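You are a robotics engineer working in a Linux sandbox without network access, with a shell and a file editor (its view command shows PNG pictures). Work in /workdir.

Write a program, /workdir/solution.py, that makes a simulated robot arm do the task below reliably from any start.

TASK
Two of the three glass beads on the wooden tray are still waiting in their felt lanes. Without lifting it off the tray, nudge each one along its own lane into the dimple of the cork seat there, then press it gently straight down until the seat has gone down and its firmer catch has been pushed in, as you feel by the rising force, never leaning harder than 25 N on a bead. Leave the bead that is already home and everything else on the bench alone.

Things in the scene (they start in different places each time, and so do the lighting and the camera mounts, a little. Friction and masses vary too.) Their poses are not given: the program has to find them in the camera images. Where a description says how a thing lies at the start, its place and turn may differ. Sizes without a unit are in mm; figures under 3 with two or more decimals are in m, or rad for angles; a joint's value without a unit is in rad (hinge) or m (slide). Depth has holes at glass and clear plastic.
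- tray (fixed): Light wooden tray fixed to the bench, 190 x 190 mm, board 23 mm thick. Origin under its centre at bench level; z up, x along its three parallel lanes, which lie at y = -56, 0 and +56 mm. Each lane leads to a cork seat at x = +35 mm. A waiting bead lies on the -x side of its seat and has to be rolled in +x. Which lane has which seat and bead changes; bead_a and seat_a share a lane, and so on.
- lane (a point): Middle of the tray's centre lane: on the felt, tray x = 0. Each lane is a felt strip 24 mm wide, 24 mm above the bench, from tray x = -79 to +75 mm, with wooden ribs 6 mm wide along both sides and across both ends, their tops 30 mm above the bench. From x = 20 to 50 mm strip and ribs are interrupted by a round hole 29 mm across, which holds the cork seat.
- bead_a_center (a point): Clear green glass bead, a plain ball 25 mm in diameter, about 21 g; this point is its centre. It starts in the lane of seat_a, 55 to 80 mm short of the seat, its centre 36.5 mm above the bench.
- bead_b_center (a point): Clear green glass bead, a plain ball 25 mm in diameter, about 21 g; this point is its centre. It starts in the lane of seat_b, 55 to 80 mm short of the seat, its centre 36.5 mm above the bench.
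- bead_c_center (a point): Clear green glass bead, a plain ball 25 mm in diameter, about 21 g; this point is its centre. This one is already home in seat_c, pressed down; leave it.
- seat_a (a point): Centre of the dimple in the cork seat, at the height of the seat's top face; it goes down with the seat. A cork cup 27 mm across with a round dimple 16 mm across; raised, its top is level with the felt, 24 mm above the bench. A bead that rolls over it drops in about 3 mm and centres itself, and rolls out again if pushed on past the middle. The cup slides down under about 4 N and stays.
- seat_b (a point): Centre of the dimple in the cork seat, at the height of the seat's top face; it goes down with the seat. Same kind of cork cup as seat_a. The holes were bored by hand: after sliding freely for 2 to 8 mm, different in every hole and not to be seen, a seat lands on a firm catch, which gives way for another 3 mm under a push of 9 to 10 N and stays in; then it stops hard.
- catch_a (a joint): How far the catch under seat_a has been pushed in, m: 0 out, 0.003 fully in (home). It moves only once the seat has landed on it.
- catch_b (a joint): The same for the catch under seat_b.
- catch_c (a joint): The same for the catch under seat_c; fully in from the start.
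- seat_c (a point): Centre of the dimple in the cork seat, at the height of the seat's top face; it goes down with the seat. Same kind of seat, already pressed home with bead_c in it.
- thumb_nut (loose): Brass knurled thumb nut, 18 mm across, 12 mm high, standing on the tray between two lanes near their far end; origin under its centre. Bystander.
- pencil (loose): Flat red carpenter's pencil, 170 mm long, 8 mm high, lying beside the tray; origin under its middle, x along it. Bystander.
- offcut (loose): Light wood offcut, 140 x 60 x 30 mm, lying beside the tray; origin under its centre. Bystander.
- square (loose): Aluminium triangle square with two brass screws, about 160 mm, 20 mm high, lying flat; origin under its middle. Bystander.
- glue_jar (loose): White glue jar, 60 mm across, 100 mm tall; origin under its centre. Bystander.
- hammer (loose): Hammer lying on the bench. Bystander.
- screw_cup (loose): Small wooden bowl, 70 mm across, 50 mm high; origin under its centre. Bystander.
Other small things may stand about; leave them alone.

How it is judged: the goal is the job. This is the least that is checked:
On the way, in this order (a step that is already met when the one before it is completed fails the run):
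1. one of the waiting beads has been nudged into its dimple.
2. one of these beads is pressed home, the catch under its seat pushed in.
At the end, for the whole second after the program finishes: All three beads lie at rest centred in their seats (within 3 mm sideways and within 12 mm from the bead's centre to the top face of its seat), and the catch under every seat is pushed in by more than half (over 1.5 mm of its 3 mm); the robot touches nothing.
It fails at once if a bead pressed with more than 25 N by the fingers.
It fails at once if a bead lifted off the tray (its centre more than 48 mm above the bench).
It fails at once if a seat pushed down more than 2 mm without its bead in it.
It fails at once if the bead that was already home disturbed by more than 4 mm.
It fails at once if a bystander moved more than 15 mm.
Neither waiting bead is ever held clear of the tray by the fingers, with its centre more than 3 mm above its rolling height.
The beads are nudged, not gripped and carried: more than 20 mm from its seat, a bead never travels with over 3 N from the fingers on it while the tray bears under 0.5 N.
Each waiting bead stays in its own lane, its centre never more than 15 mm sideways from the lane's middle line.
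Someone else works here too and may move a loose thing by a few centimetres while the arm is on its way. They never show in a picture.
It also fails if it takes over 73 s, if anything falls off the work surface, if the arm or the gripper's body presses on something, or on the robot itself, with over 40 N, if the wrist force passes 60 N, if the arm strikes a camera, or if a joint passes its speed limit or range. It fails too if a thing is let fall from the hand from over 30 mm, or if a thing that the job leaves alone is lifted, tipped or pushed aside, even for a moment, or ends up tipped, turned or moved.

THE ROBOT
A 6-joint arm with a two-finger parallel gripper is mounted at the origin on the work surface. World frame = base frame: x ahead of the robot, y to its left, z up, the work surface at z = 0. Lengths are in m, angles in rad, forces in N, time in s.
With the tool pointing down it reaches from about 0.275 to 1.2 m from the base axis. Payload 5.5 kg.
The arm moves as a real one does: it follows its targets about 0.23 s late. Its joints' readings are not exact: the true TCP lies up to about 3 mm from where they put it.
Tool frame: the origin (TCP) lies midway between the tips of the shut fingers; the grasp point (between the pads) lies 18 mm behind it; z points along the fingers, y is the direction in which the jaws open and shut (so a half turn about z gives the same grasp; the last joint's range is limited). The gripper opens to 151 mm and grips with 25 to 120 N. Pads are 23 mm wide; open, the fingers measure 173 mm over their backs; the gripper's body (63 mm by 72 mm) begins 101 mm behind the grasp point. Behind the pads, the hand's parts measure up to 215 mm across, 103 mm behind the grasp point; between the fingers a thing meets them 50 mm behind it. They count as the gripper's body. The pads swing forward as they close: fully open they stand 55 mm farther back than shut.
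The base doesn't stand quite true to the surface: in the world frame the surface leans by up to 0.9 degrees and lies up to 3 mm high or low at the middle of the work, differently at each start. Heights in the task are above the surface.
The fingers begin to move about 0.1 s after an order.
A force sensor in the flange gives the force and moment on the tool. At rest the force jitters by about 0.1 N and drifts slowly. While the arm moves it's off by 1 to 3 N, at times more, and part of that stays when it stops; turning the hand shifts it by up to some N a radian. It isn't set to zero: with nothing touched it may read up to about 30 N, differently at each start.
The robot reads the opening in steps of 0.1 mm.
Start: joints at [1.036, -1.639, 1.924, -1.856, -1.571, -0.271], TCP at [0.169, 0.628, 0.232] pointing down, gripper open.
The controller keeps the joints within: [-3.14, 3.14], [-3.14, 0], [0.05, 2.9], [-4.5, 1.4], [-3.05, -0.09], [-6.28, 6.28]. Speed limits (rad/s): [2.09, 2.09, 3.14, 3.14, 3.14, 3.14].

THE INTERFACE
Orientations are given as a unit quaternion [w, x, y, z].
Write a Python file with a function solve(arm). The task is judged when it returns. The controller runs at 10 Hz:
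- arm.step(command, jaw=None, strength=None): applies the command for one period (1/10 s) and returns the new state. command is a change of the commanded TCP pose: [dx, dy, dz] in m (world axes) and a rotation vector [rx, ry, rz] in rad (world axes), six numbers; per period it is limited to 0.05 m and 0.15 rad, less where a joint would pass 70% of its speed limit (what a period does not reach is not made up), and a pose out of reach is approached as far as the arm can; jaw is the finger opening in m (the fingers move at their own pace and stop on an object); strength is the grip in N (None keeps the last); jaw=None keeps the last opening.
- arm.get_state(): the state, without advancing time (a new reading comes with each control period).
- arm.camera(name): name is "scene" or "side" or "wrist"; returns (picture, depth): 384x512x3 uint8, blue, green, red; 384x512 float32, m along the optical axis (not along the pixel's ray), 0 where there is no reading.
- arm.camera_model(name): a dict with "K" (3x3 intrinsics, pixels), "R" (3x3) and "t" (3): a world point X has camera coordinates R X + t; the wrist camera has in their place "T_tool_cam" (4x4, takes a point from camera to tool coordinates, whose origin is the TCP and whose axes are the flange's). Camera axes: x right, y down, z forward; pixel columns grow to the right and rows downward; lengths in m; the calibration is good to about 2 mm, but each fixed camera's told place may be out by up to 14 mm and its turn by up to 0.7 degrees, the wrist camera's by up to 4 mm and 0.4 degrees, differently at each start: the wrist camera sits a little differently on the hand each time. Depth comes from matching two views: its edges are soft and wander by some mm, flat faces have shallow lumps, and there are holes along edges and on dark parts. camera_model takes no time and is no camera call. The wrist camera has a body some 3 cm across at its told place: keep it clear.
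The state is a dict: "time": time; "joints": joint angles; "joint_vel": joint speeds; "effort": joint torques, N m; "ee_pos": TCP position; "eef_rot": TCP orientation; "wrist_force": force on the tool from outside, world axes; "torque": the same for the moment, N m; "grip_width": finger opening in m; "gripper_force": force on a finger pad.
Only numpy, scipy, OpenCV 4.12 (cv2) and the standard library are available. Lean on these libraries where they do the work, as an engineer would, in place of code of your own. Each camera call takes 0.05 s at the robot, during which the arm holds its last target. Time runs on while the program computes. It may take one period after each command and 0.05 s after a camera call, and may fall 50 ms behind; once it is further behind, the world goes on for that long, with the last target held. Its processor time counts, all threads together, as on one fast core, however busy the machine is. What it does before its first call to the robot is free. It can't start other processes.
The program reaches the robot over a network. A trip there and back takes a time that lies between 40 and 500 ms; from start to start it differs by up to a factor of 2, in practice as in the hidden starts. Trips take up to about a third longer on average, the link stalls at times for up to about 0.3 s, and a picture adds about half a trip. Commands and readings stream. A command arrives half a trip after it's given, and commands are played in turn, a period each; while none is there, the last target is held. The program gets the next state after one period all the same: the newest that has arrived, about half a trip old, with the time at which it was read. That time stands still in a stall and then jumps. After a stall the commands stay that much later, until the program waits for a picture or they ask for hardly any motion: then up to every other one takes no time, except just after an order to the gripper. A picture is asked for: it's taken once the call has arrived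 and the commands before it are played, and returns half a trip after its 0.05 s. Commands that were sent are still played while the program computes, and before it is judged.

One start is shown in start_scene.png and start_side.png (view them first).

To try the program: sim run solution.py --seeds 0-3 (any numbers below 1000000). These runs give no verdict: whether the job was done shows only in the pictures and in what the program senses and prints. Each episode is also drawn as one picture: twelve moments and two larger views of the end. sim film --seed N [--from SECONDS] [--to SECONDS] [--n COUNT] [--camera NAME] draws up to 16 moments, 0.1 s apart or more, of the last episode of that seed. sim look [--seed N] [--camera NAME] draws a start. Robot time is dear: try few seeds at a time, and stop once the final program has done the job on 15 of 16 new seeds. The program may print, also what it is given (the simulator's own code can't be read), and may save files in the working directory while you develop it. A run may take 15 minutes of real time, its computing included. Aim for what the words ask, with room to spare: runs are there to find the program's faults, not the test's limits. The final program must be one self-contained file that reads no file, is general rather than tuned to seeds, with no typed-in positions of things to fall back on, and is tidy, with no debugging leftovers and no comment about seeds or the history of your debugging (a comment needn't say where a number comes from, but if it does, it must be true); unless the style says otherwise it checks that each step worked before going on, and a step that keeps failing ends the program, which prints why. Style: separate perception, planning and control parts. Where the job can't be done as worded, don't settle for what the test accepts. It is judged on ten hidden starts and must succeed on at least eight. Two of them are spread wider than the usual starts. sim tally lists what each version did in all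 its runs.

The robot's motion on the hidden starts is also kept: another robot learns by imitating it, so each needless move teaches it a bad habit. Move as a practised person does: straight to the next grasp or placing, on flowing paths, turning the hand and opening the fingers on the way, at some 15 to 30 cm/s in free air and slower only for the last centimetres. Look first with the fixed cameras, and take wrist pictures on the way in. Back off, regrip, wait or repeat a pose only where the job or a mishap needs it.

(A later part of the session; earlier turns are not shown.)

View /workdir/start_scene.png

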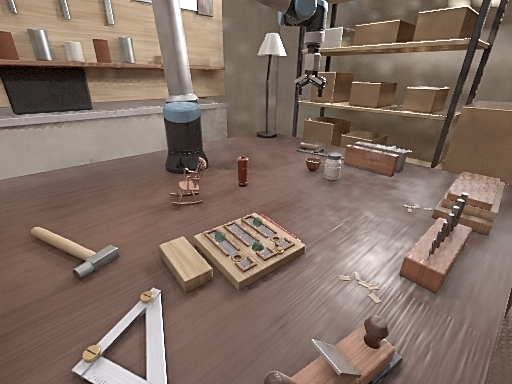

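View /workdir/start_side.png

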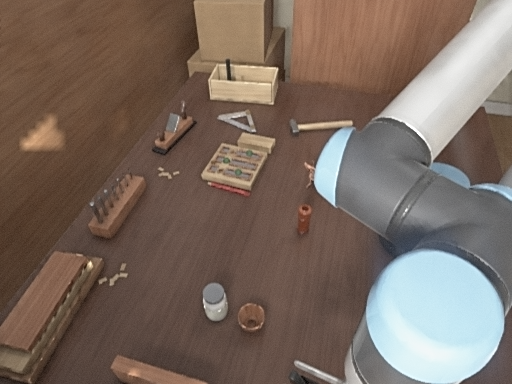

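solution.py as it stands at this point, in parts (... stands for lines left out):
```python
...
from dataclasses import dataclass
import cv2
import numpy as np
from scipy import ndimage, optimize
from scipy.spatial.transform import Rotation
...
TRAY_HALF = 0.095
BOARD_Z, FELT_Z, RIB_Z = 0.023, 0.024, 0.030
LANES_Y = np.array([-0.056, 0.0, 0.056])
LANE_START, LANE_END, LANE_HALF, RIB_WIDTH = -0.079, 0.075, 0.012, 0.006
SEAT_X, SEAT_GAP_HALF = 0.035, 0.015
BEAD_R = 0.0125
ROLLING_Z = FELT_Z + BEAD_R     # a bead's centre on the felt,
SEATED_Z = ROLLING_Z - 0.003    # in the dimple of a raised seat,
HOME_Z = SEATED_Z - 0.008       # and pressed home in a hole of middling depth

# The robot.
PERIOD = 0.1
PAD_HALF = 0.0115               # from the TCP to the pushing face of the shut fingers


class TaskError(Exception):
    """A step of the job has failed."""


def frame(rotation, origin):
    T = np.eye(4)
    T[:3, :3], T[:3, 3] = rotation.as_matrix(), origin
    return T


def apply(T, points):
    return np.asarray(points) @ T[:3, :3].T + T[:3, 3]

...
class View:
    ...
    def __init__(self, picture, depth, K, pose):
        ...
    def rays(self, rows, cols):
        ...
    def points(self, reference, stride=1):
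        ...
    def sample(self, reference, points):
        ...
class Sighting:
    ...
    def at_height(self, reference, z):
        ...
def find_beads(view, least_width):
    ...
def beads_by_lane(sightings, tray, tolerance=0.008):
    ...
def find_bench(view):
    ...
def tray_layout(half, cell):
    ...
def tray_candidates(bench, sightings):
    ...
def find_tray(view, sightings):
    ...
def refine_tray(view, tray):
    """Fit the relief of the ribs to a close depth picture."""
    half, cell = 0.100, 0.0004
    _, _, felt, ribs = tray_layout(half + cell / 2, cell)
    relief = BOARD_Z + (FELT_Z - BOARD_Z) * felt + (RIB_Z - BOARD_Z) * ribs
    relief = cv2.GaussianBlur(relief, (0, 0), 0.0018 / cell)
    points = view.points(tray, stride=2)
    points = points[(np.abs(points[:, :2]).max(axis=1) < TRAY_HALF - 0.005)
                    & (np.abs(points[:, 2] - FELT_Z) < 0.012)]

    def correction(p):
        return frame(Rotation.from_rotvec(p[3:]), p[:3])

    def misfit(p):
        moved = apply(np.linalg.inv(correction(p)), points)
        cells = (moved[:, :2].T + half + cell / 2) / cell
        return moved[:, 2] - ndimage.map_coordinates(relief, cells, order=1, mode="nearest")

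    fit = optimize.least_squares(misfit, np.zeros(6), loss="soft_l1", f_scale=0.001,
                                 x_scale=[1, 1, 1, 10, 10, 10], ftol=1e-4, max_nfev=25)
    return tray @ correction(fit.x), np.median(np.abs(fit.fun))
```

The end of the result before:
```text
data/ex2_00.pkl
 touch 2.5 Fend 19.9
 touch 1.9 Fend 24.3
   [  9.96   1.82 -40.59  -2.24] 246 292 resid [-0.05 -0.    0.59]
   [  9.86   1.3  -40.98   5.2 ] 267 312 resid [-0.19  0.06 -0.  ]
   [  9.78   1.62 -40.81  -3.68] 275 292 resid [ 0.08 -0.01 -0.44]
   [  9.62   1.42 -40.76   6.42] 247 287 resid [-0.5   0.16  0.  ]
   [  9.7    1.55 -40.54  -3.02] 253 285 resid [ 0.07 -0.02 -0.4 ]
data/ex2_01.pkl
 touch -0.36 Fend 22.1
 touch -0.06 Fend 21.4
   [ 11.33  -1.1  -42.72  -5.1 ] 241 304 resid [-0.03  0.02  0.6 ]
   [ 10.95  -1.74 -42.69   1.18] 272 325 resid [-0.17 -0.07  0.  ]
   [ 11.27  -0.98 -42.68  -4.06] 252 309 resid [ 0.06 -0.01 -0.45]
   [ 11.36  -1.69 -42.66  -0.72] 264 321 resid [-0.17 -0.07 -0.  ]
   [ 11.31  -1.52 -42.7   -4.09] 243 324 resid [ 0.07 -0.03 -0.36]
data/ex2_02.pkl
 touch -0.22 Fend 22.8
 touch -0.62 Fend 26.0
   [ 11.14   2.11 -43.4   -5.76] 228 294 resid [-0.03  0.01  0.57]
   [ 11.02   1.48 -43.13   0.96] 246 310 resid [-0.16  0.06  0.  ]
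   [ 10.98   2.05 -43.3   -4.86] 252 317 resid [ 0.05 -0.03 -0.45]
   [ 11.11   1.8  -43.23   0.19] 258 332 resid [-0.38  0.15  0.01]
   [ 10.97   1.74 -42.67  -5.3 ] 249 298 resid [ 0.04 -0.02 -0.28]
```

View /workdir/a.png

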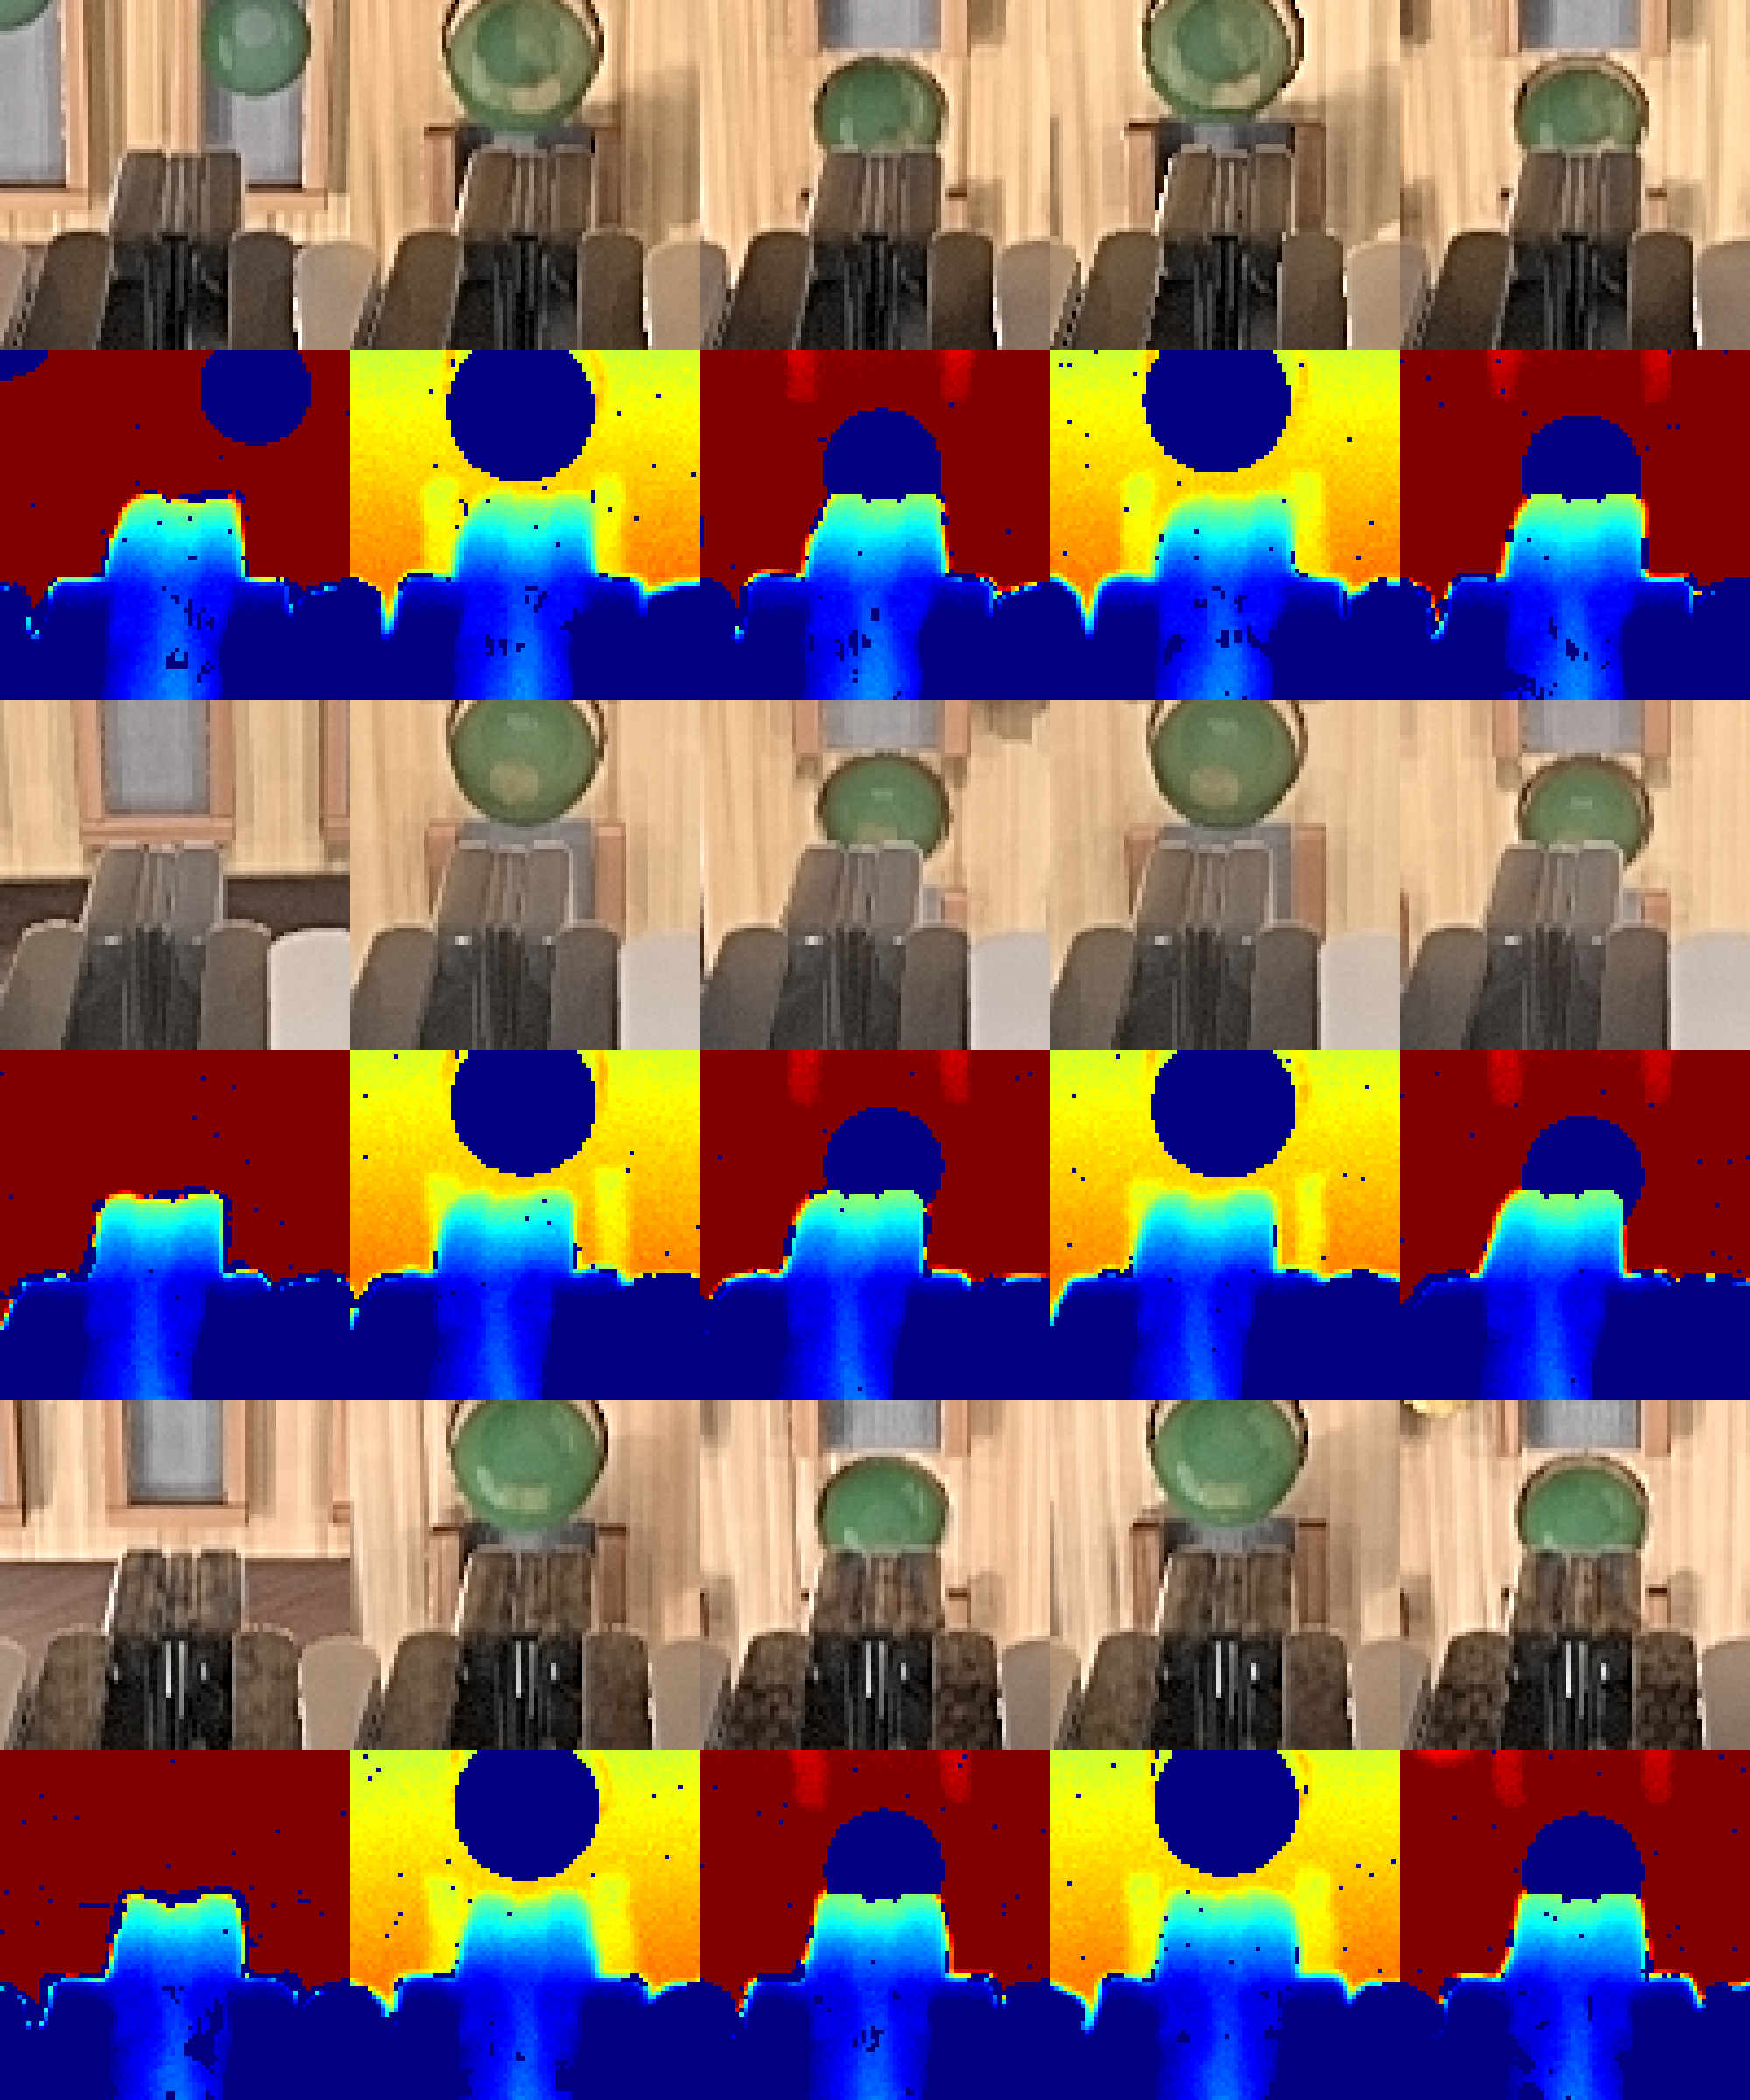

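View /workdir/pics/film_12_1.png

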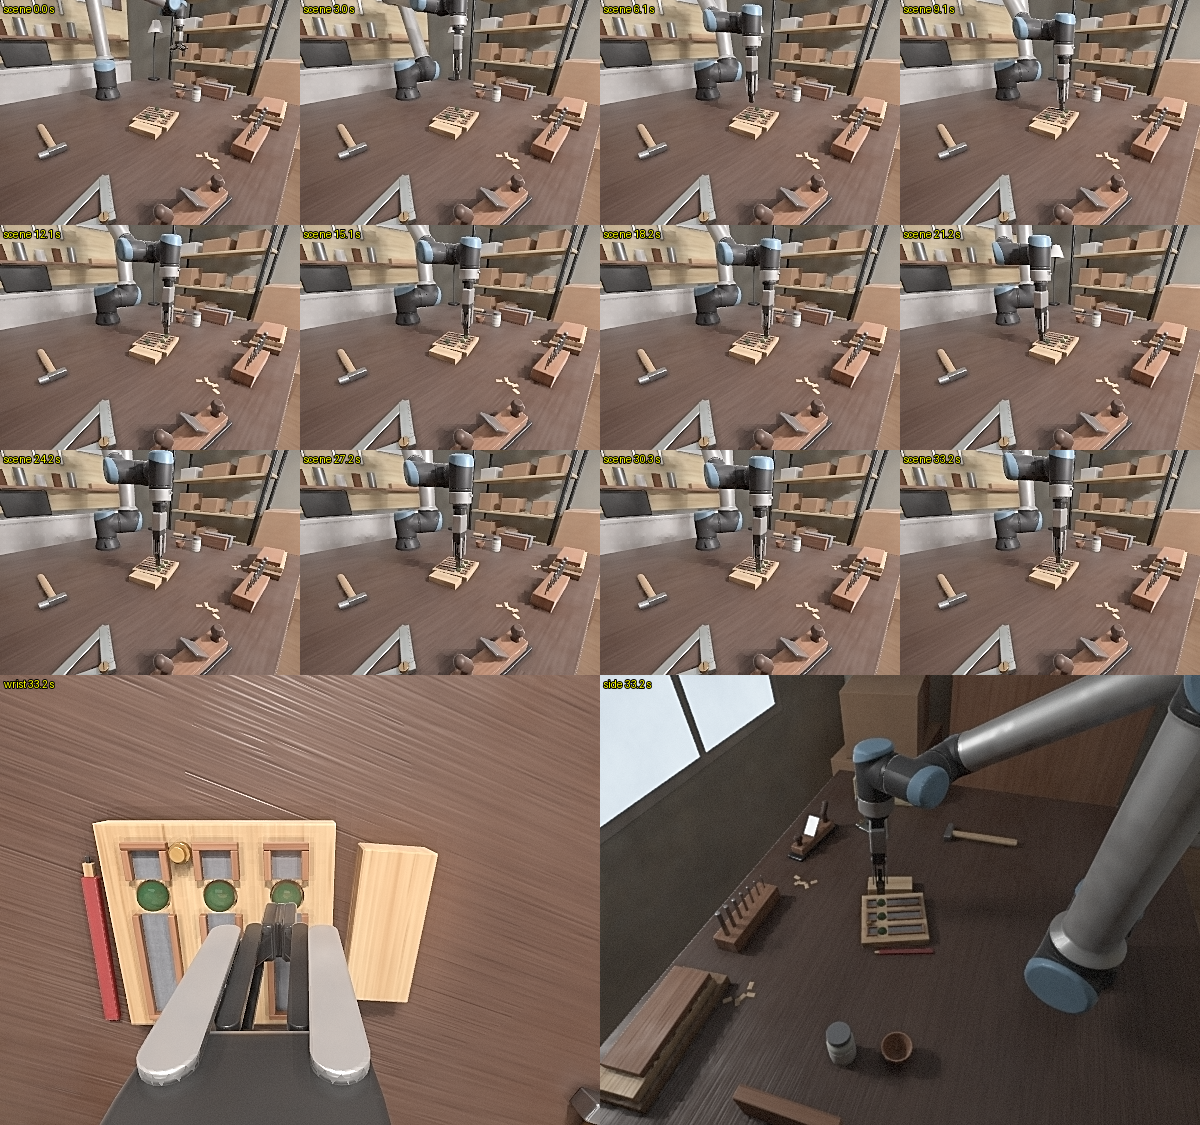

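```bash
cd /workdir; python3 - <<'E'
s=open("solution.py").read()
s=s.replace('''PAD_HALF = 0.0115               # from the TCP to the pushing face of the shut fingers
''','''PAD_HALF = 0.0115               # tool x of the pushing face of the shut fingers
PAD_SHOULDER_Z = -0.0428        # tool z of the shoulder behind the pads, as depth shows it
''')
s=s.replace('''    """A step of the job has failed."""
''','''    """A step of the job has failed."""


class Bump(TaskError):
    """The hand has met something that it should not have."""
''')
s=s.replace('''    """Fit the relief of the ribs to a close depth picture."""''','''    """The tray frame that fits the relief of the ribs to a close depth picture."""''')
s=s.replace('''    return tray @ correction(fit.x), np.median(np.abs(fit.fun))
''','''    if np.median(np.abs(fit.fun)) > 0.0015:
        raise TaskError("the depth picture does not match the tray")
    return tray @ correction(fit.x)


def fingertip_offset(view, tool):
    """How far from their true place the shut fingers appear in a wrist picture, in tool axes."""
    points = view.points(tool)
    x, y, z = points[np.abs(points[:, 1]) < 0.018].T
    face = (np.abs(x - PAD_HALF) < 0.007) & (np.abs(z + 0.020) < 0.008)
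    if face.sum() < 40:
        raise TaskError("the wrist camera does not see the fingertips")
    dx, dy = np.median(x[face]) - PAD_HALF, np.percentile(y[face], [5, 95]).mean()
    shoulder = ((np.abs(x - dx) < 0.005) & (np.abs(y - dy) < 0.008)
                & (np.abs(z - PAD_SHOULDER_Z) < 0.011))
    dz = np.median(z[shoulder]) - PAD_SHOULDER_Z if shoulder.sum() >= 40 else 0.0
    return np.array([dx, dy, dz])


def bead_places(view, tray):
    """Tray x and y of the beads in a wrist picture, by lane."""
    places = {}
    for lane, sighting in beads_by_lane(find_beads(view, NEAR_BEAD_PIXELS), tray).items():
        seen_z = apply(np.linalg.inv(tray), sighting.centre)[2]
        places[lane] = sighting.at_height(tray, np.clip(seen_z, HOME_Z, ROLLING_Z))[:2]
    return places


def in_seat(lane, place):
    """A bead this near to its seat's middle has dropped into the dimple."""
    return np.linalg.norm(place - [SEAT_X, LANES_Y[lane]]) < 0.004


# ------------------------------------------------------------------------------ planning
# A route is a list of legs (end point, speed); its points are TCP positions.

FREE_SPEED, NEAR_SPEED, NUDGE_SPEED = 0.27, 0.15, 0.06
NUDGE_Z = RIB_Z + 0.004         # fingertips above the ribs, yet below the bead's centre
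CLEAR_Z = ROLLING_Z + BEAD_R + 0.015
LOOKOUT_X, LOOKOUT_Z = -0.070, 0.110
TOUCH = PAD_HALF + BEAD_R       # from the TCP to the centre of a bead that it pushes
SEATED_TOP = SEATED_Z + BEAD_R


def hand_turn(tray):
    """The hand pointing down, with the wrist camera ahead along the lanes."""
    return Rotation.from_euler("ZX", [np.arctan2(tray[1, 0], tray[0, 0]), np.pi])


def lookout(lane):
    """A point behind a lane from which the wrist camera sees the whole tray."""
    return np.array([LOOKOUT_X, LANES_Y[lane], LOOKOUT_Z])


def transit_route(start, goal):
    """Across the bench, in the world: high over its things, clear of the base, then down."""
    span = (goal - start)[:2]
    share = max(0.0, 1 - 0.12 / np.linalg.norm(span))
    brink = np.r_[start[:2] + share * span, goal[2] + 0.08]
    route = [(brink, FREE_SPEED), (goal, 0.2)]
    nearest = start[:2] + np.clip(-start[:2] @ span / (span @ span), 0, 1) * span
    if np.linalg.norm(nearest) < 0.33:
        route.insert(0, (np.r_[0.38 * nearest / np.linalg.norm(nearest), start[2]], FREE_SPEED))
    return route


def rise(here, z):
    """The leg straight up to height z, unless the fingers are about there already."""
    return [([here[0], here[1], z], NEAR_SPEED)] if here[2] < z - 0.002 else []


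def behind(lane, bead_x):
    """Where the fingers come down to nudge a bead, on the side away from its seat."""
    return bead_x - np.sign(SEAT_X - bead_x) * (TOUCH + 0.010), LANES_Y[lane]


def approach_route(here, lane, bead_x):
    """Over the other beads to a point above and behind this one."""
    return rise(here, CLEAR_Z) + [([*behind(lane, bead_x), CLEAR_Z + 0.005], NEAR_SPEED)]


def nudge_route(here, lane, bead_x):
    """Down behind the bead and along the lane; the bead drops the last bit by itself."""
    x, y = behind(lane, bead_x)
    stop = SEAT_X - np.sign(SEAT_X - bead_x) * (TOUCH + 0.002)
    return rise(here, CLEAR_Z) + [([x, y, CLEAR_Z], NEAR_SPEED),
                                  ([x, y, NUDGE_Z + 0.008], 0.10),
                                  ([x, y, NUDGE_Z], 0.05),
                                  ([stop, y, NUDGE_Z], NUDGE_SPEED)]


def onto_bead_route(here, lane):
    """In an arc over a seated bead to just above its top."""
    y, over = LANES_Y[lane], SEATED_TOP + 0.011
    return rise(here, over) + [([SEAT_X, y, over], 0.10), ([SEAT_X, y, SEATED_TOP + 0.005], 0.03)]


def trajectory(start, route, blend):
    """One point per period along a route, its corners and ends smoothed over `blend` seconds."""
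    points = np.array([start] + [point for point, _ in route])
    speeds = np.array([speed for _, speed in route])
    times = np.r_[0, np.cumsum(np.linalg.norm(np.diff(points, axis=0), axis=1) / speeds)]
    fine = PERIOD / 10
    ticks = np.arange(-blend, times[-1] + blend + PERIOD, fine)
    track = np.column_stack([np.interp(ticks, times, axis) for axis in points.T])
    track = ndimage.uniform_filter1d(track, round(blend / fine), axis=0, mode="nearest")
    first, count = round(blend / 2 / fine), int(np.ceil((times[-1] + blend) / PERIOD))
    return track[first + 10::10][:count]


# ------------------------------------------------------------------------------- control

BUMP_FORCE = 9.0
PRESS_SPEED = 0.007
CATCH_FELT = 5.8                # between the sliding seat's 4 N and the catch's 9 N
STOP_FELT = 13.0                # more than the catch can bear: the seat is on its hard stop
PRESS_FORCE = 17.0
STIFFNESS = 6500.0              # N per m commanded into the hard stop
PRESS_LEAD = 0.0053             # the catch's 3 mm, and the arm's give up to about PRESS_FORCE
PRESS_FLOOR = SEATED_TOP - 0.017


class Robot:
    """The arm, with the pose last commanded, and its cameras."""

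    def __init__(self, arm):
        self.arm = arm
        self.state = arm.get_state()
        self.position, self.turn = np.array(self.state["ee_pos"]), self.measured_turn()
        self.mount = np.array(arm.camera_model("wrist")["T_tool_cam"])

    def measured_turn(self):
        return Rotation.from_quat(np.roll(self.state["eef_rot"], -1))

    def tool(self):
        return frame(self.measured_turn(), self.state["ee_pos"])

    def step(self, position, turn=None, jaw=None):
        turn = self.turn if turn is None else turn
        command = np.r_[position - self.position, (turn * self.turn.inv()).as_rotvec()]
        self.state = self.arm.step(command, jaw=jaw)
        self.position, self.turn = position, turn

    def follow(self, route, blend=0.25, turn=None, jaw=None, guarded=False):
        """Move along a route in the world, turning the hand and setting the jaw on the way."""
        points = trajectory(self.position, route, blend)
        first_turn, rest_force = self.turn, np.array(self.state["wrist_force"])
        swing = np.zeros(3) if turn is None else (turn * first_turn.inv()).as_rotvec()
        shares = (1 - np.cos(np.linspace(0, np.pi, len(points) + 1)[1:])) / 2
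        for point, share in zip(points, shares):
            self.step(point, Rotation.from_rotvec(share * swing) * first_turn, jaw)
            jaw = None
            if guarded and np.linalg.norm(self.state["wrist_force"] - rest_force) > BUMP_FORCE:
                raise Bump("the fingers ran into something")

    def fixed_view(self, name):
        model = self.arm.camera_model(name)
        to_camera = frame(Rotation.from_matrix(model["R"]), model["t"])
        return View(*self.arm.camera(name), model["K"], np.linalg.inv(to_camera))

    def wrist_view(self):
        """A wrist picture, taken as the arm comes to rest so that its pose is known."""
        for _ in range(3):
            self.step(self.position)
            self.step(self.position)
            picture, depth = self.arm.camera("wrist")
            self.state = self.arm.get_state()
            lag = self.position - self.state["ee_pos"]
            if np.linalg.norm(lag) < 0.003:
                break
        else:
            raise TaskError("the arm does not reach its target")
        return View(picture, depth, self.arm.camera_model("wrist")["K"], self.tool() @ self.mount)

    def correct_mount(self, view):
        """Shift the wrist camera's told place so that it sees the fingertips where they are."""
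        self.mount[:3, 3] -= fingertip_offset(view, self.tool())
        view.pose = self.tool() @ self.mount

    def press(self, tray):
        """Press the bead below the fingers down until the hard stop is felt.

        Readings come too late to stop on the force alone. So the target never leads the
        last height at which the seat still slid freely by more than PRESS_LEAD, which
        bounds the force however late they are.
        """
        to_tray, up = np.linalg.inv(tray), tray[:3, 2]
        target = goal = apply(to_tray, self.position)[2]
        unloaded = [self.state["wrist_force"] @ up]
        force, firm_readings, idle_steps, read_at = 0.0, 0, 0, None
        while idle_steps < 30:
            if self.state["time"] != read_at:
                read_at = self.state["time"]
                height = apply(to_tray, self.state["ee_pos"])[2]
                if height > SEATED_TOP + 0.002:
                    unloaded.append(self.state["wrist_force"] @ up)
                force = self.state["wrist_force"] @ up - np.median(unloaded[-5:])
                if force > STOP_FELT:
                    if height > SEATED_TOP - 0.004:
                        raise TaskError("the seat does not go down")
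                    return
                if force > CATCH_FELT:
                    firm_readings += 1
                elif firm_readings < 2:
                    firm_readings, goal = 0, min(goal, height - PRESS_LEAD)
                if idle_steps >= 12:        # at rest, short of the hard stop
                    goal = target - (PRESS_FORCE - force) / STIFFNESS
                    firm_readings = 2 if force > CATCH_FELT else 0
            if goal < PRESS_FLOOR - PRESS_LEAD:
                raise TaskError("no hard stop was felt under the bead")
            advance = np.clip(target - max(goal, PRESS_FLOOR), 0, PRESS_SPEED * PERIOD)
            idle_steps = 0 if advance > 1e-4 else idle_steps + 1
            target -= advance
            self.step(self.position - advance * up)
        raise TaskError("no hard stop was felt under the bead")


# ------------------------------------------------------------------------------- the job

class Job:
    """The steps of the job, each checked before the next."""

    def __init__(self, robot):
        self.robot = robot
        self.tray = None
        self.beads = {}             # lane -> last seen tray x, y

    def here(self):
        return apply(np.linalg.inv(self.tray), self.robot.position)

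    def move(self, route, **options):
        """Follow a route given in the tray's frame."""
        self.robot.follow([(apply(self.tray, point), speed) for point, speed in route], **options)

    def waiting(self):
        """The lanes whose beads are not in their seats, the nearest first."""
        lanes = [lane for lane, place in self.beads.items() if not in_seat(lane, place)]
        return sorted(lanes, key=lambda lane: abs(LANES_Y[lane] - self.here()[1]))

    def go_to_tray(self):
        """Find the tray with the fixed cameras and go behind the nearest waiting bead."""
        best_score, lanes = 0.0, []
        for name in ("side", "scene") * 2:
            view = self.robot.fixed_view(name)
            sightings = find_beads(view, FAR_BEAD_PIXELS)
            tray, score = find_tray(view, sightings)
            if score > best_score:
                self.tray, best_score = tray, score
                lanes = [lane for lane, sighting in beads_by_lane(sightings, tray, 0.02).items()
                         if sighting.at_height(tray, SEATED_Z)[0] < SEAT_X - 0.025]
            if best_score > SURE_MATCH:
                break
        if best_score < FAIR_MATCH:
            raise TaskError("the fixed cameras do not show the tray")
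        start = self.robot.position
        goal = min((apply(self.tray, lookout(lane)) for lane in lanes or [1]),
                   key=lambda point: np.linalg.norm(point - start))
        self.robot.follow(transit_route(start, goal), blend=0.6, turn=hand_turn(self.tray), jaw=0.0)

    def survey(self):
        """Measure the tray and its beads with the wrist camera."""
        for _ in range(3):
            view = self.robot.wrist_view()
            if self.robot.state["grip_width"] > 0.002:
                raise TaskError("the fingers did not shut")
            self.robot.correct_mount(view)
            tray, score = find_tray(view, find_beads(view, NEAR_BEAD_PIXELS))
            if score > SURE_MATCH:
                self.tray = refine_tray(view, tray)
                self.beads = bead_places(view, self.tray)
                if len(self.beads) == len(LANES_Y):
                    return
            self.move([(lookout(1) + [-0.02, 0, 0.05], NEAR_SPEED)], turn=hand_turn(self.tray))
        raise TaskError("the wrist camera does not show the tray with its three beads")

    def look_at(self, lane):
        """See where a lane's bead is now, from the lookout if it is hidden from here."""
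        places = bead_places(self.robot.wrist_view(), self.tray)
        if lane not in places:
            self.move(rise(self.here(), CLEAR_Z) + [(lookout(lane), NEAR_SPEED)])
            places = bead_places(self.robot.wrist_view(), self.tray)
        if lane not in places:
            raise TaskError(f"the bead of lane {lane} is not to be seen")
        self.beads[lane] = places[lane]

    def nudge(self, lane):
        for _ in range(3):
            try:
                self.move(nudge_route(self.here(), lane, self.beads[lane][0]),
                          turn=hand_turn(self.tray), guarded=True)
            except Bump as bump:
                print(f"lane {lane}: {bump}")
                self.move(rise(self.here(), CLEAR_Z))
            self.look_at(lane)
            if in_seat(lane, self.beads[lane]):
                return
        raise TaskError(f"the bead of lane {lane} does not stay in its dimple")

    def press(self, lane):
        self.move(onto_bead_route(self.here(), lane))
        self.robot.press(self.tray)

    def run(self):
        self.go_to_tray()
        self.survey()
        lanes = self.waiting()
        for lane in lanes:
            if lane != lanes[0]:
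                self.move(approach_route(self.here(), lane, self.beads[lane][0]))
                self.look_at(lane)
            self.nudge(lane)
            self.press(lane)
        self.withdraw()
        for lane, place in bead_places(self.robot.wrist_view(), self.tray).items():
            self.beads[lane] = place
        if self.waiting():
            raise TaskError(f"the beads of lanes {self.waiting()} are not in their seats")

    def withdraw(self):
        """Lift the fingers off the tray, high enough for the camera to see past them."""
        if self.tray is not None and self.here()[2] < LOOKOUT_Z - 0.005:
            self.move(rise(self.here(), LOOKOUT_Z + 0.01))


def solve(arm):
    job = Job(Robot(arm))
    try:
        job.run()
        print("Done: both beads are pressed home.")
    except TaskError as error:
        print(f"Stopped: {error}.")
        job.withdraw()
''')
s=s.replace('''perception

class View''','''perception

FAR_BEAD_PIXELS, NEAR_BEAD_PIXELS = 5, 13       # least width in a fixed and in a wrist picture
FAIR_MATCH, SURE_MATCH = 0.45, 0.65             # scores of find_tray


class View''')
open("solution.py","w").write(s)
E
cat > mk.sh <<'E'
cat solution.py rec.py > dbg.py
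cat >> dbg.py <<F
_solve=solve
_run=Job.run
_J=[]
def _r(self): _J.append(self); _run(self)
Job.run=_r
_press=Robot.press; _P=[]
def _p(self,tray):
    i=len(self.arm.log)
    try: _press(self,tray)
    finally: _P.append((i,len(self.arm.log)))
Robot.press=_p
def solve(arm):
    arm=Rec(arm)
    try: _solve(arm)
    finally:
        print({k:v.round(4) for k,v in _J[0].beads.items()})
        arm.save("$1",dict(tray=_J[0].tray,press=_P,mount=_J[0].robot.mount))
F
E
cat > an.py <<'E'
import pickle,sys,glob,numpy as np
from solution import *
np.set_printoptions(precision=1,suppress=True,linewidth=220)
for f in sorted(glob.glob(f"data/{sys.argv[1]}_*")):
    log,pics,ex=pickle.load(open(f,"rb")); T=ex["tray"]; Ti=np.linalg.inv(T)
    print(f,"tray",T[:2,3]*1e3,np.degrees(np.arctan2(T[1,0],T[0,0])).round(),"mount",(ex["mount"][:3,3]-pics[-1][2]["T_tool_cam"][:3,3])*1e3,[p[0][:2] for p in pics],"t0",pics[0][3]["time"],"lag",np.array([np.linalg.norm(p[3]["ee_pos"]-p[5])*1e3 for p in pics if p[0]=="wrist"]))
    for i0,i1 in ex["press"]:
        L=log[i0:i1+8]
        z=np.array([apply(Ti,s["ee_pos"])[2] for c,s in L])*1e3;F=np.array([s["wrist_force"][2] for c,s in L])
        fr=np.flatnonzero((z>48)&(np.arange(len(z))<i1-i0)); F=F-np.median(F[fr][-5:])
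        k=np.argmax((F>2.2)&(z<49))
        print("  n",i1-i0,"touch",round(np.interp(2,F[k-1:k+1],z[k-1:k+1])+.2-46,1),"peak",F.max().round(1),"travel",(46-z.min()).round(1),F)
E
sh mk.sh r1; sim run dbg.py --seeds 0-3; python3 an.py r1
```

```text
seed 0: ran (20.68 s, 0.09 s of it while the program computed)
  peaks (forces smoothed over 0.04 s; joint_speed as a share of its limit): {'wrist_N': 15.24, 'joint_speed': 0.34}
  printed:
    Done: both beads are pressed home.
    {2: array([0.0335, 0.0574]), 0: array([ 0.0344, -0.0555]), 1: array([0.033 , 0.0014])}
    saved r1 0
seed 1: ran (20.62 s, 0.16 s of it while the program computed)
  peaks (forces smoothed over 0.04 s; joint_speed as a share of its limit): {'wrist_N': 13.78, 'joint_speed': 0.33}
  printed:
    Done: both beads are pressed home.
    {1: array([0.0342, 0.0011]), 2: array([0.0345, 0.0566]), 0: array([ 0.0338, -0.0553])}
    saved r1 2
seed 2: ran (22.71 s, 0.08 s of it while the program computed)
  peaks (forces smoothed over 0.04 s; joint_speed as a share of its limit): {'wrist_N': 16.97, 'joint_speed': 0.26}
  printed:
    Done: both beads are pressed home.
    {0: array([ 0.0344, -0.0556]), 2: array([0.0345, 0.0568]), 1: array([0.0336, 0.0011])}
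    saved r1 3
seed 3: ran (21.91 s, 0.12 s of it while the program computed)
  peaks (forces smoothed over 0.04 s; joint_speed as a share of its limit): {'wrist_N': 15.43, 'joint_speed': 0.32}
  printed:
    Done: both beads are pressed home.
    {0: array([ 0.0336, -0.0555]), 2: array([0.0328, 0.0582]), 1: array([0.0342, 0.001 ])}
    saved r1 1
seed 0 drawn, picture: /workdir/pics/film_16_0.png
seed 1 drawn, picture: /workdir/pics/film_16_1.png
seed 2 drawn, picture: /workdir/pics/film_16_2.png
seed 3 drawn, picture: /workdir/pics/film_16_3.png
4 run
data/r1_00.pkl tray [507.7 -70.3] -22.0 mount [ 0.6 -1.6  0.2] ['si', 'wr', 'wr', 'wr', 'wr', 'wr'] t0 0.1583 lag [0.7 0.4 1.4 0.3 0.8]
  n 24 touch -0.5 peak 15.2 travel 8.3 [ 0.1 -0.5 -0.2 -0.1  0.   0.5  0.5 -0.2 -0.2 -0.2 -0.3  3.2  3.4  3.2  4.   3.5  4.3  8.4  9.   8.6  8.9  9.2 12.6 14.4 15.2 15.2  4.5 -0.8  0.1  0.2 -0.1 -0.1]
  n 29 touch -0.3 peak 14.5 travel 11.9 [ 0.5 -0.1  0.  -0.   0.1  0.3 -0.3 -0.2  0.1  0.2  1.5  3.5  3.5  3.2  3.6  3.1  2.6  3.4  3.4  3.9  3.5  3.5  8.1  8.3  8.1  8.2  8.7 10.3 13.6 14.5 14.5  7.6 -0.4 -1.1 -0.3 -1.2  0.1]
data/r1_01.pkl tray [ 575.4 -140.2] 4.0 mount [-1.2 -1.   1. ] ['si', 'wr', 'wr', 'wr', 'wr', 'wr'] t0 0.1333 lag [1.1 0.5 1.  0.7 0.8]
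  n 33 touch 1.0 peak 15.7 travel 6.9 [-0.5  0.4  0.4  0.1 -0.4  0.  -0.   0.2  0.2  2.8  4.   3.7  3.5  4.   5.9  9.4  9.6  9.7  9.7  9.2 10.1 11.2 11.5 11.7 11.7 12.1 11.9 11.7 11.8 11.6 11.4 11.7 13.2 14.4 15.7 10.1 -1.6 -0.2  0.   1.4  1.1]
  n 27 touch 1.1 peak 15.2 travel 10.7 [-0.4 -0.3 -0.5  0.   0.4  0.5 -0.2  0.5  1.9  3.5  4.   3.7  3.7  3.6  3.7  3.6  3.9  4.1  3.8  4.4  8.4  8.7  8.7  9.2  9.  11.7 14.1 15.2 13.3  2.2 -0.5 -1.  -0.2  0.7 -0.7]
data/r1_02.pkl tray [526.9   0.4] 21.0 mount [ 0.2  1.1 -0.1] ['si', 'wr', 'wr', 'wr', 'wr', 'wr'] t0 0.15 lag [0.6 0.5 0.9 0.4 0.7]
  n 30 touch -0.5 peak 13.3 travel 12.1 [-0.5 -0.7  0.3 -0.2 -0.1  0.   0.3 -0.1 -0.1 -0.4  0.1  3.1  3.   3.5  3.   2.7  3.3  3.2  3.2  3.   3.   3.2  7.   9.   8.3  8.9  8.8  8.4 11.6 13.2 13.3 12.8  2.8 -1.5 -0.6  0.3 -0.9 -0.2]
  n 24 touch -0.3 peak 13.5 travel 8.0 [-0.6 -0.6 -0.3  0.1 -0.1  0.   0.2  0.1  0.1  0.1  1.8  3.7  3.5  3.9  3.4  4.   7.   8.4  9.3  8.9  8.7  8.7 12.3 13.3 13.5 12.5  3.6 -1.1 -1.  -0.9 -0.6  1. ]
data/r1_03.pkl tray [583.5  11.7] -19.0 mount [ 1.8 -1.6 -1.7] ['si', 'wr', 'wr', 'wr', 'wr', 'wr'] t0 0.1167 lag [0.5 0.5 1.6 0.8 0.8]
  n 41 touch -0.0 peak 16.5 travel 12.0 [ 0.2 -0.3  0.  -0.3 -0.3  0.   0.4  0.6  0.4  0.4  3.1  3.2  3.4  2.9  3.8  3.2  3.4  3.2  2.9  3.5  3.6  6.6  9.   9.2  9.1  8.7  9.2 10.2 12.1 12.6 12.6 12.6 12.3 12.8 12.7 12.7 12.9 12.6 12.6 12.6 14.2 16.1 16.5
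  9.8 -0.6 -0.1 -0.4 -0.6  0.6]
  n 35 touch -0.2 peak 16.0 travel 8.1 [ 0.1  0.4  0.1  0.1 -0.6 -0.3  0.   0.2 -0.  -0.2  0.6  3.3  3.5  3.6  4.   4.   6.9  9.6 10.   9.2  9.2  9.3 10.8 12.4 12.3 12.3 12.8 12.9 13.  13.  12.9 12.8 12.7 12.9 14.2 15.4 16.  11.2 -0.2 -2.  -0.3 -0.5  0. ]
```

```bash
cd /workdir; cat > p3.py <<'E'
import pickle,sys,glob,numpy as np
from solution import *
import solution
np.set_printoptions(precision=2,suppress=True,linewidth=200)
for f in sorted(glob.glob("data/ex2_*")):
    log,pics,ex=pickle.load(open(f,"rb")); Ti=np.linalg.inv(ex["tray"])
    for i0,i1,f0 in ex["touch"]:
        z=np.array([apply(Ti,s["ee_pos"])[2] for c,s in log[i0:i1]])*1e3;F=np.array([s["wrist_force"][2]-f0 for c,s in log[i0:i1]]); c=apply(Ti,log[i1-1][0])[2]*1e3
        k=np.argmax(F>5.8); zc=np.interp(5.8,F[k-1:k+1],z[k-1:k+1]); h=F>11.5
        kc=-np.polyfit(z[h],F[h],1)[0]; ka=F[-1]/(z[-1]-c)
        print("r",np.linalg.norm(log[i1][0][:2]).round(3),np.array([F[-1],zc-c,ka,kc,1/(1/ka+1/kc)]),"F at 5.8mm",(F[-1]-(zc-c-5.8)/(1/ka+1/kc)).round(1))
log,pics,ex=pickle.load(open("data/r1_00.pkl","rb")); Ti=np.linalg.inv(ex["tray"])
P=np.array([apply(Ti,s["ee_pos"]) for c,s in log])*1e3; t=np.array([s["time"] for c,s in log]); F=np.array([s["wrist_force"] for c,s in log])
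for i in range(30,len(log)): print(t[i].round(2),P[i],(np.linalg.norm(P[i]-P[i-1])/max(t[i]-t[i-1],.01)).round(),F[i]-F[42]) if i<110 else 0
im=np.full((700,1400,3),255,'u1'); q=lambda x,z:(int(700+x*7),int(800-z*7))
cv2.line(im,q(-85,30),q(20,30),(0,0,0)); cv2.circle(im,q(35,33.5),88,(0,150,0)); cv2.circle(im,q(-29,36.5),88,(0,150,0))
for p in P[35:]: cv2.circle(im,q(p[0]+11.5,p[2]),3,(255,0,0) if p[1]<-30 else (0,0,255),-1)
cv2.imwrite("a.png",im)
for i in range(8):
    d=pickle.load(open(f"data/cap{i}.pkl","rb")); m=d["scene_m"]; v=View(*d["scene"],m["K"],np.linalg.inv(frame(Rotation.from_matrix(m["R"]),m["t"]))); X=v.points(find_bench(v))
    X=X[(X[:,0]>.2)&(X[:,0]<.7)&(abs(X[:,1])<.5)&(X[:,2]<.3)]; print("tallest",X[np.argsort(X[:,2])[-5]])
E
python3 p3.py
```

View /workdir/a.png

```text
r 0.634 [19.88  5.72 14.8  10.08  6.  ] F at 5.8mm 20.4
r 0.614 [24.29  6.39 14.45 11.35  6.36] F at 5.8mm 20.6
r 0.543 [22.11  5.9  15.55 11.53  6.62] F at 5.8mm 21.5
r 0.58 [21.42  6.12 14.58  9.74  5.84] F at 5.8mm 19.6
r 0.536 [22.76  6.19 15.41  9.81  5.99] F at 5.8mm 20.4
r 0.545 [25.98  6.52 15.58 12.44  6.92] F at 5.8mm 21.0
3.26 [-134.55   66.87  146.46] 210.0 [1.96 2.99 0.25]
3.37 [-121.32   52.86  135.75] 203.0 [ 0.74  0.27 -0.39]
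3.46 [-111.     41.86  126.6 ] 193.0 [0.92 2.3  0.4 ]
3.56 [-101.05   31.16  117.41] 173.0 [ 1.66 -0.57 -1.15]
3.65 [-93.36  22.85 110.16] 147.0 [ 0.19  1.07 -1.19]
3.77 [-85.75  14.58 102.89] 115.0 [ 1.03 -0.07 -0.08]
3.86 [-81.53   9.98  98.84] 81.0 [ 0.73  0.11 -0.3 ]
3.96 [-78.68   6.85  96.08] 51.0 [ 0.3   0.86 -0.38]
4.38 [-76.14   4.12  93.74] 11.0 [ 0.81  1.02 -0.48]
4.47 [-76.07   4.07  93.67] 1.0 [ 0.81  1.4  -0.52]
4.58 [-75.72   3.9   92.6 ] 10.0 [0.83 0.85 0.15]
4.67 [-74.89   3.49  89.75] 36.0 [ 0.15  0.11 -0.1 ]
4.78 [-72.86   2.4   81.23] 76.0 [0. 0. 0.]
4.88 [-71.07   1.36  71.05] 104.0 [ 1.04 -0.06  0.41]
4.97 [-70.04   0.73  62.23] 107.0 [0.75 0.28 0.07]
5.08 [-69.35   0.29  51.82] 96.0 [ 0.7  -0.49 -1.14]
5.18 [-68.7    0.15  44.23] 76.0 [-0.44 -0.82 -0.58]
5.28 [-66.96   0.08  39.13] 54.0 [ 0.18  0.02 -0.64]
5.38 [-63.18   0.04  36.15] 44.0 [ 0.31  1.43 -0.09]
5.48 [-58.75   0.02  35.02] 50.0 [ 0.11  0.68 -0.21]
5.58 [-52.81  -0.    34.44] 55.0 [-0.14  0.67 -0.04]
5.68 [-47.5   -0.01  34.24] 58.0 [1.08 0.59 0.28]
5.78 [-41.59  -0.01  34.14] 59.0 [0.27 0.5  0.07]
5.88 [-35.62  -0.01  34.11] 60.0 [0.96 0.33 0.2 ]
5.97 [-30.14  -0.01  34.09] 60.0 [1.13 0.39 0.88]
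6.08 [-23.64  -0.01  34.08] 60.0 [ 0.31  1.76 -0.26]
6.18 [-17.15  -0.01  34.08] 60.0 [0.38 0.8  0.38]
6.27 [-12.14  -0.01  34.08] 60.0 [-0.35  0.28 -0.62]
6.38 [-5.67 -0.01 34.08] 60.0 [ 1.33  0.97 -0.51]
6.48 [-0.14 -0.02 34.07] 55.0 [-0.01  1.35  0.39]
6.56 [ 3.57 -0.02 34.08] 45.0 [-0.39 -0.07 -0.55]
6.68 [ 6.79 -0.02 34.05] 28.0 [0.6  1.25 0.01]
6.97 [ 8.82 -0.   34.  ] 7.0 [-0.19  1.3  -0.51]
7.08 [ 8.92  0.   34.06] 1.0 [ 0.1   1.44 -0.63]
7.17 [ 8.87  0.   34.89] 9.0 [ 0.35  1.81 -0.19]
7.28 [ 9.04 -0.   38.68] 35.0 [ 0.78  0.96 -1.7 ]
7.38 [10.59  0.04 44.73] 62.0 [ 0.83  1.13 -0.42]
7.48 [15.14  0.02 50.94] 71.0 [ 0.71  1.44 -0.15]
7.58 [20.84 -0.01 54.  ] 71.0 [ 1.12  1.46 -0.76]
7.68 [26.86 -0.02 55.1 ] 61.0 [ 0.32  1.14 -0.26]
7.78 [31.08 -0.03 54.54] 43.0 [ 1.12  1.47 -0.34]
7.87 [33.13 -0.02 53.28] 26.0 [1.24 0.91 0.22]
7.98 [34.23 -0.01 52.05] 15.0 [ 0.45  0.62 -0.35]
8.08 [34.7  -0.   51.18] 9.0 [ 1.18  1.22 -0.05]
8.18 [34.87 -0.   50.54] 7.0 [0.86 1.27 0.05]
8.28 [34.95  0.   49.79] 7.0 [0.6  0.89 0.1 ]
8.38 [34.98  0.   49.1 ] 7.0 [0.25 0.81 0.57]
8.48 [34.99  0.   48.46] 7.0 [0.51 0.56 0.57]
8.58 [35.   0.  47.7] 7.0 [ 0.74  1.11 -0.05]
8.68 [35.    0.   47.06] 7.0 [ 0.56  0.54 -0.14]
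8.78 [35.   0.  46.3] 7.0 [ 1.21  0.94 -0.07]
8.88 [35.    0.   45.66] 7.0 [ 0.61  0.74 -0.18]
8.98 [35.13 -0.01 45.07] 6.0 [0.46 0.22 3.29]
9.07 [35.26 -0.02 44.48] 6.0 [0.01 0.36 3.5 ]
9.17 [35.26 -0.02 43.85] 7.0 [0.22 0.68 3.34]
9.28 [35.27 -0.02 43.1 ] 7.0 [0.18 0.92 4.09]
9.38 [35.27 -0.02 42.4 ] 7.0 [0.73 0.94 3.59]
9.45 [35.27 -0.02 41.87] 7.0 [0.17 0.88 4.42]
9.56 [35.54 -0.05 41.35] 5.0 [0.11 1.12 8.53]
9.68 [35.67 -0.06 40.66] 6.0 [-0.46  0.23  9.12]
9.78 [35.67 -0.06 39.91] 7.0 [-0.38  0.4   8.68]
9.88 [35.68 -0.06 39.27] 7.0 [-0.29  0.77  9.05]
9.98 [35.68 -0.06 38.57] 7.0 [-0.72  0.38  9.29]
10.08 [35.79 -0.07 38.  ] 5.0 [-0.81  1.32 12.69]
10.17 [35.96 -0.08 37.81] 3.0 [-1.18  1.45 14.46]
10.28 [36.09 -0.09 37.69] 2.0 [-0.74  1.35 15.29]
10.38 [36.12 -0.09 37.68] 0.0 [-0.77  1.14 15.33]
10.48 [35.76 -0.07 38.27] 6.0 [1.24 0.79 4.62]
10.58 [34.89 -0.08 41.15] 30.0 [ 0.92  0.72 -0.65]
10.68 [33.96 -0.59 47.12] 66.0 [1.68 0.44 0.22]
10.77 [31.11 -2.4  54.04] 84.0 [0.68 0.61 0.35]
10.88 [23.69 -6.84 60.25] 98.0 [ 1.04  0.51 -0.03]
10.98 [ 13.46 -12.74  63.42] 122.0 [ 1.76  0.16 -0.01]
11.08 [  1.69 -19.57  65.27] 137.0 [ 0.7   0.97 -1.52]
11.18 [-10.81 -26.79  66.45] 145.0 [-0.33  1.1  -0.79]
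11.28 [-23.6  -34.18  67.34] 148.0 [-0.36  0.76 -0.02]
11.38 [-36.21 -41.42  68.06] 146.0 [ 0.58 -0.14 -0.07]
11.46 [-45.55 -46.71  68.5 ] 129.0 [ 1.22 -0.01 -1.09]
11.58 [-54.81 -51.89  68.88] 91.0 [ 0.54  0.81 -0.22]
11.88 [-61.83 -55.71  69.01] 26.0 [ 1.19  0.52 -0.67]
tallest [0.58 0.4  0.1 ]
tallest [0.52 0.42 0.1 ]
tallest [ 0.31 -0.1   0.12]
tallest [ 0.3  -0.1   0.12]
tallest [ 0.34 -0.11  0.12]
tallest [ 0.34 -0.11  0.12]
tallest [0.34 0.05 0.1 ]
tallest [ 0.31 -0.1   0.12]
```

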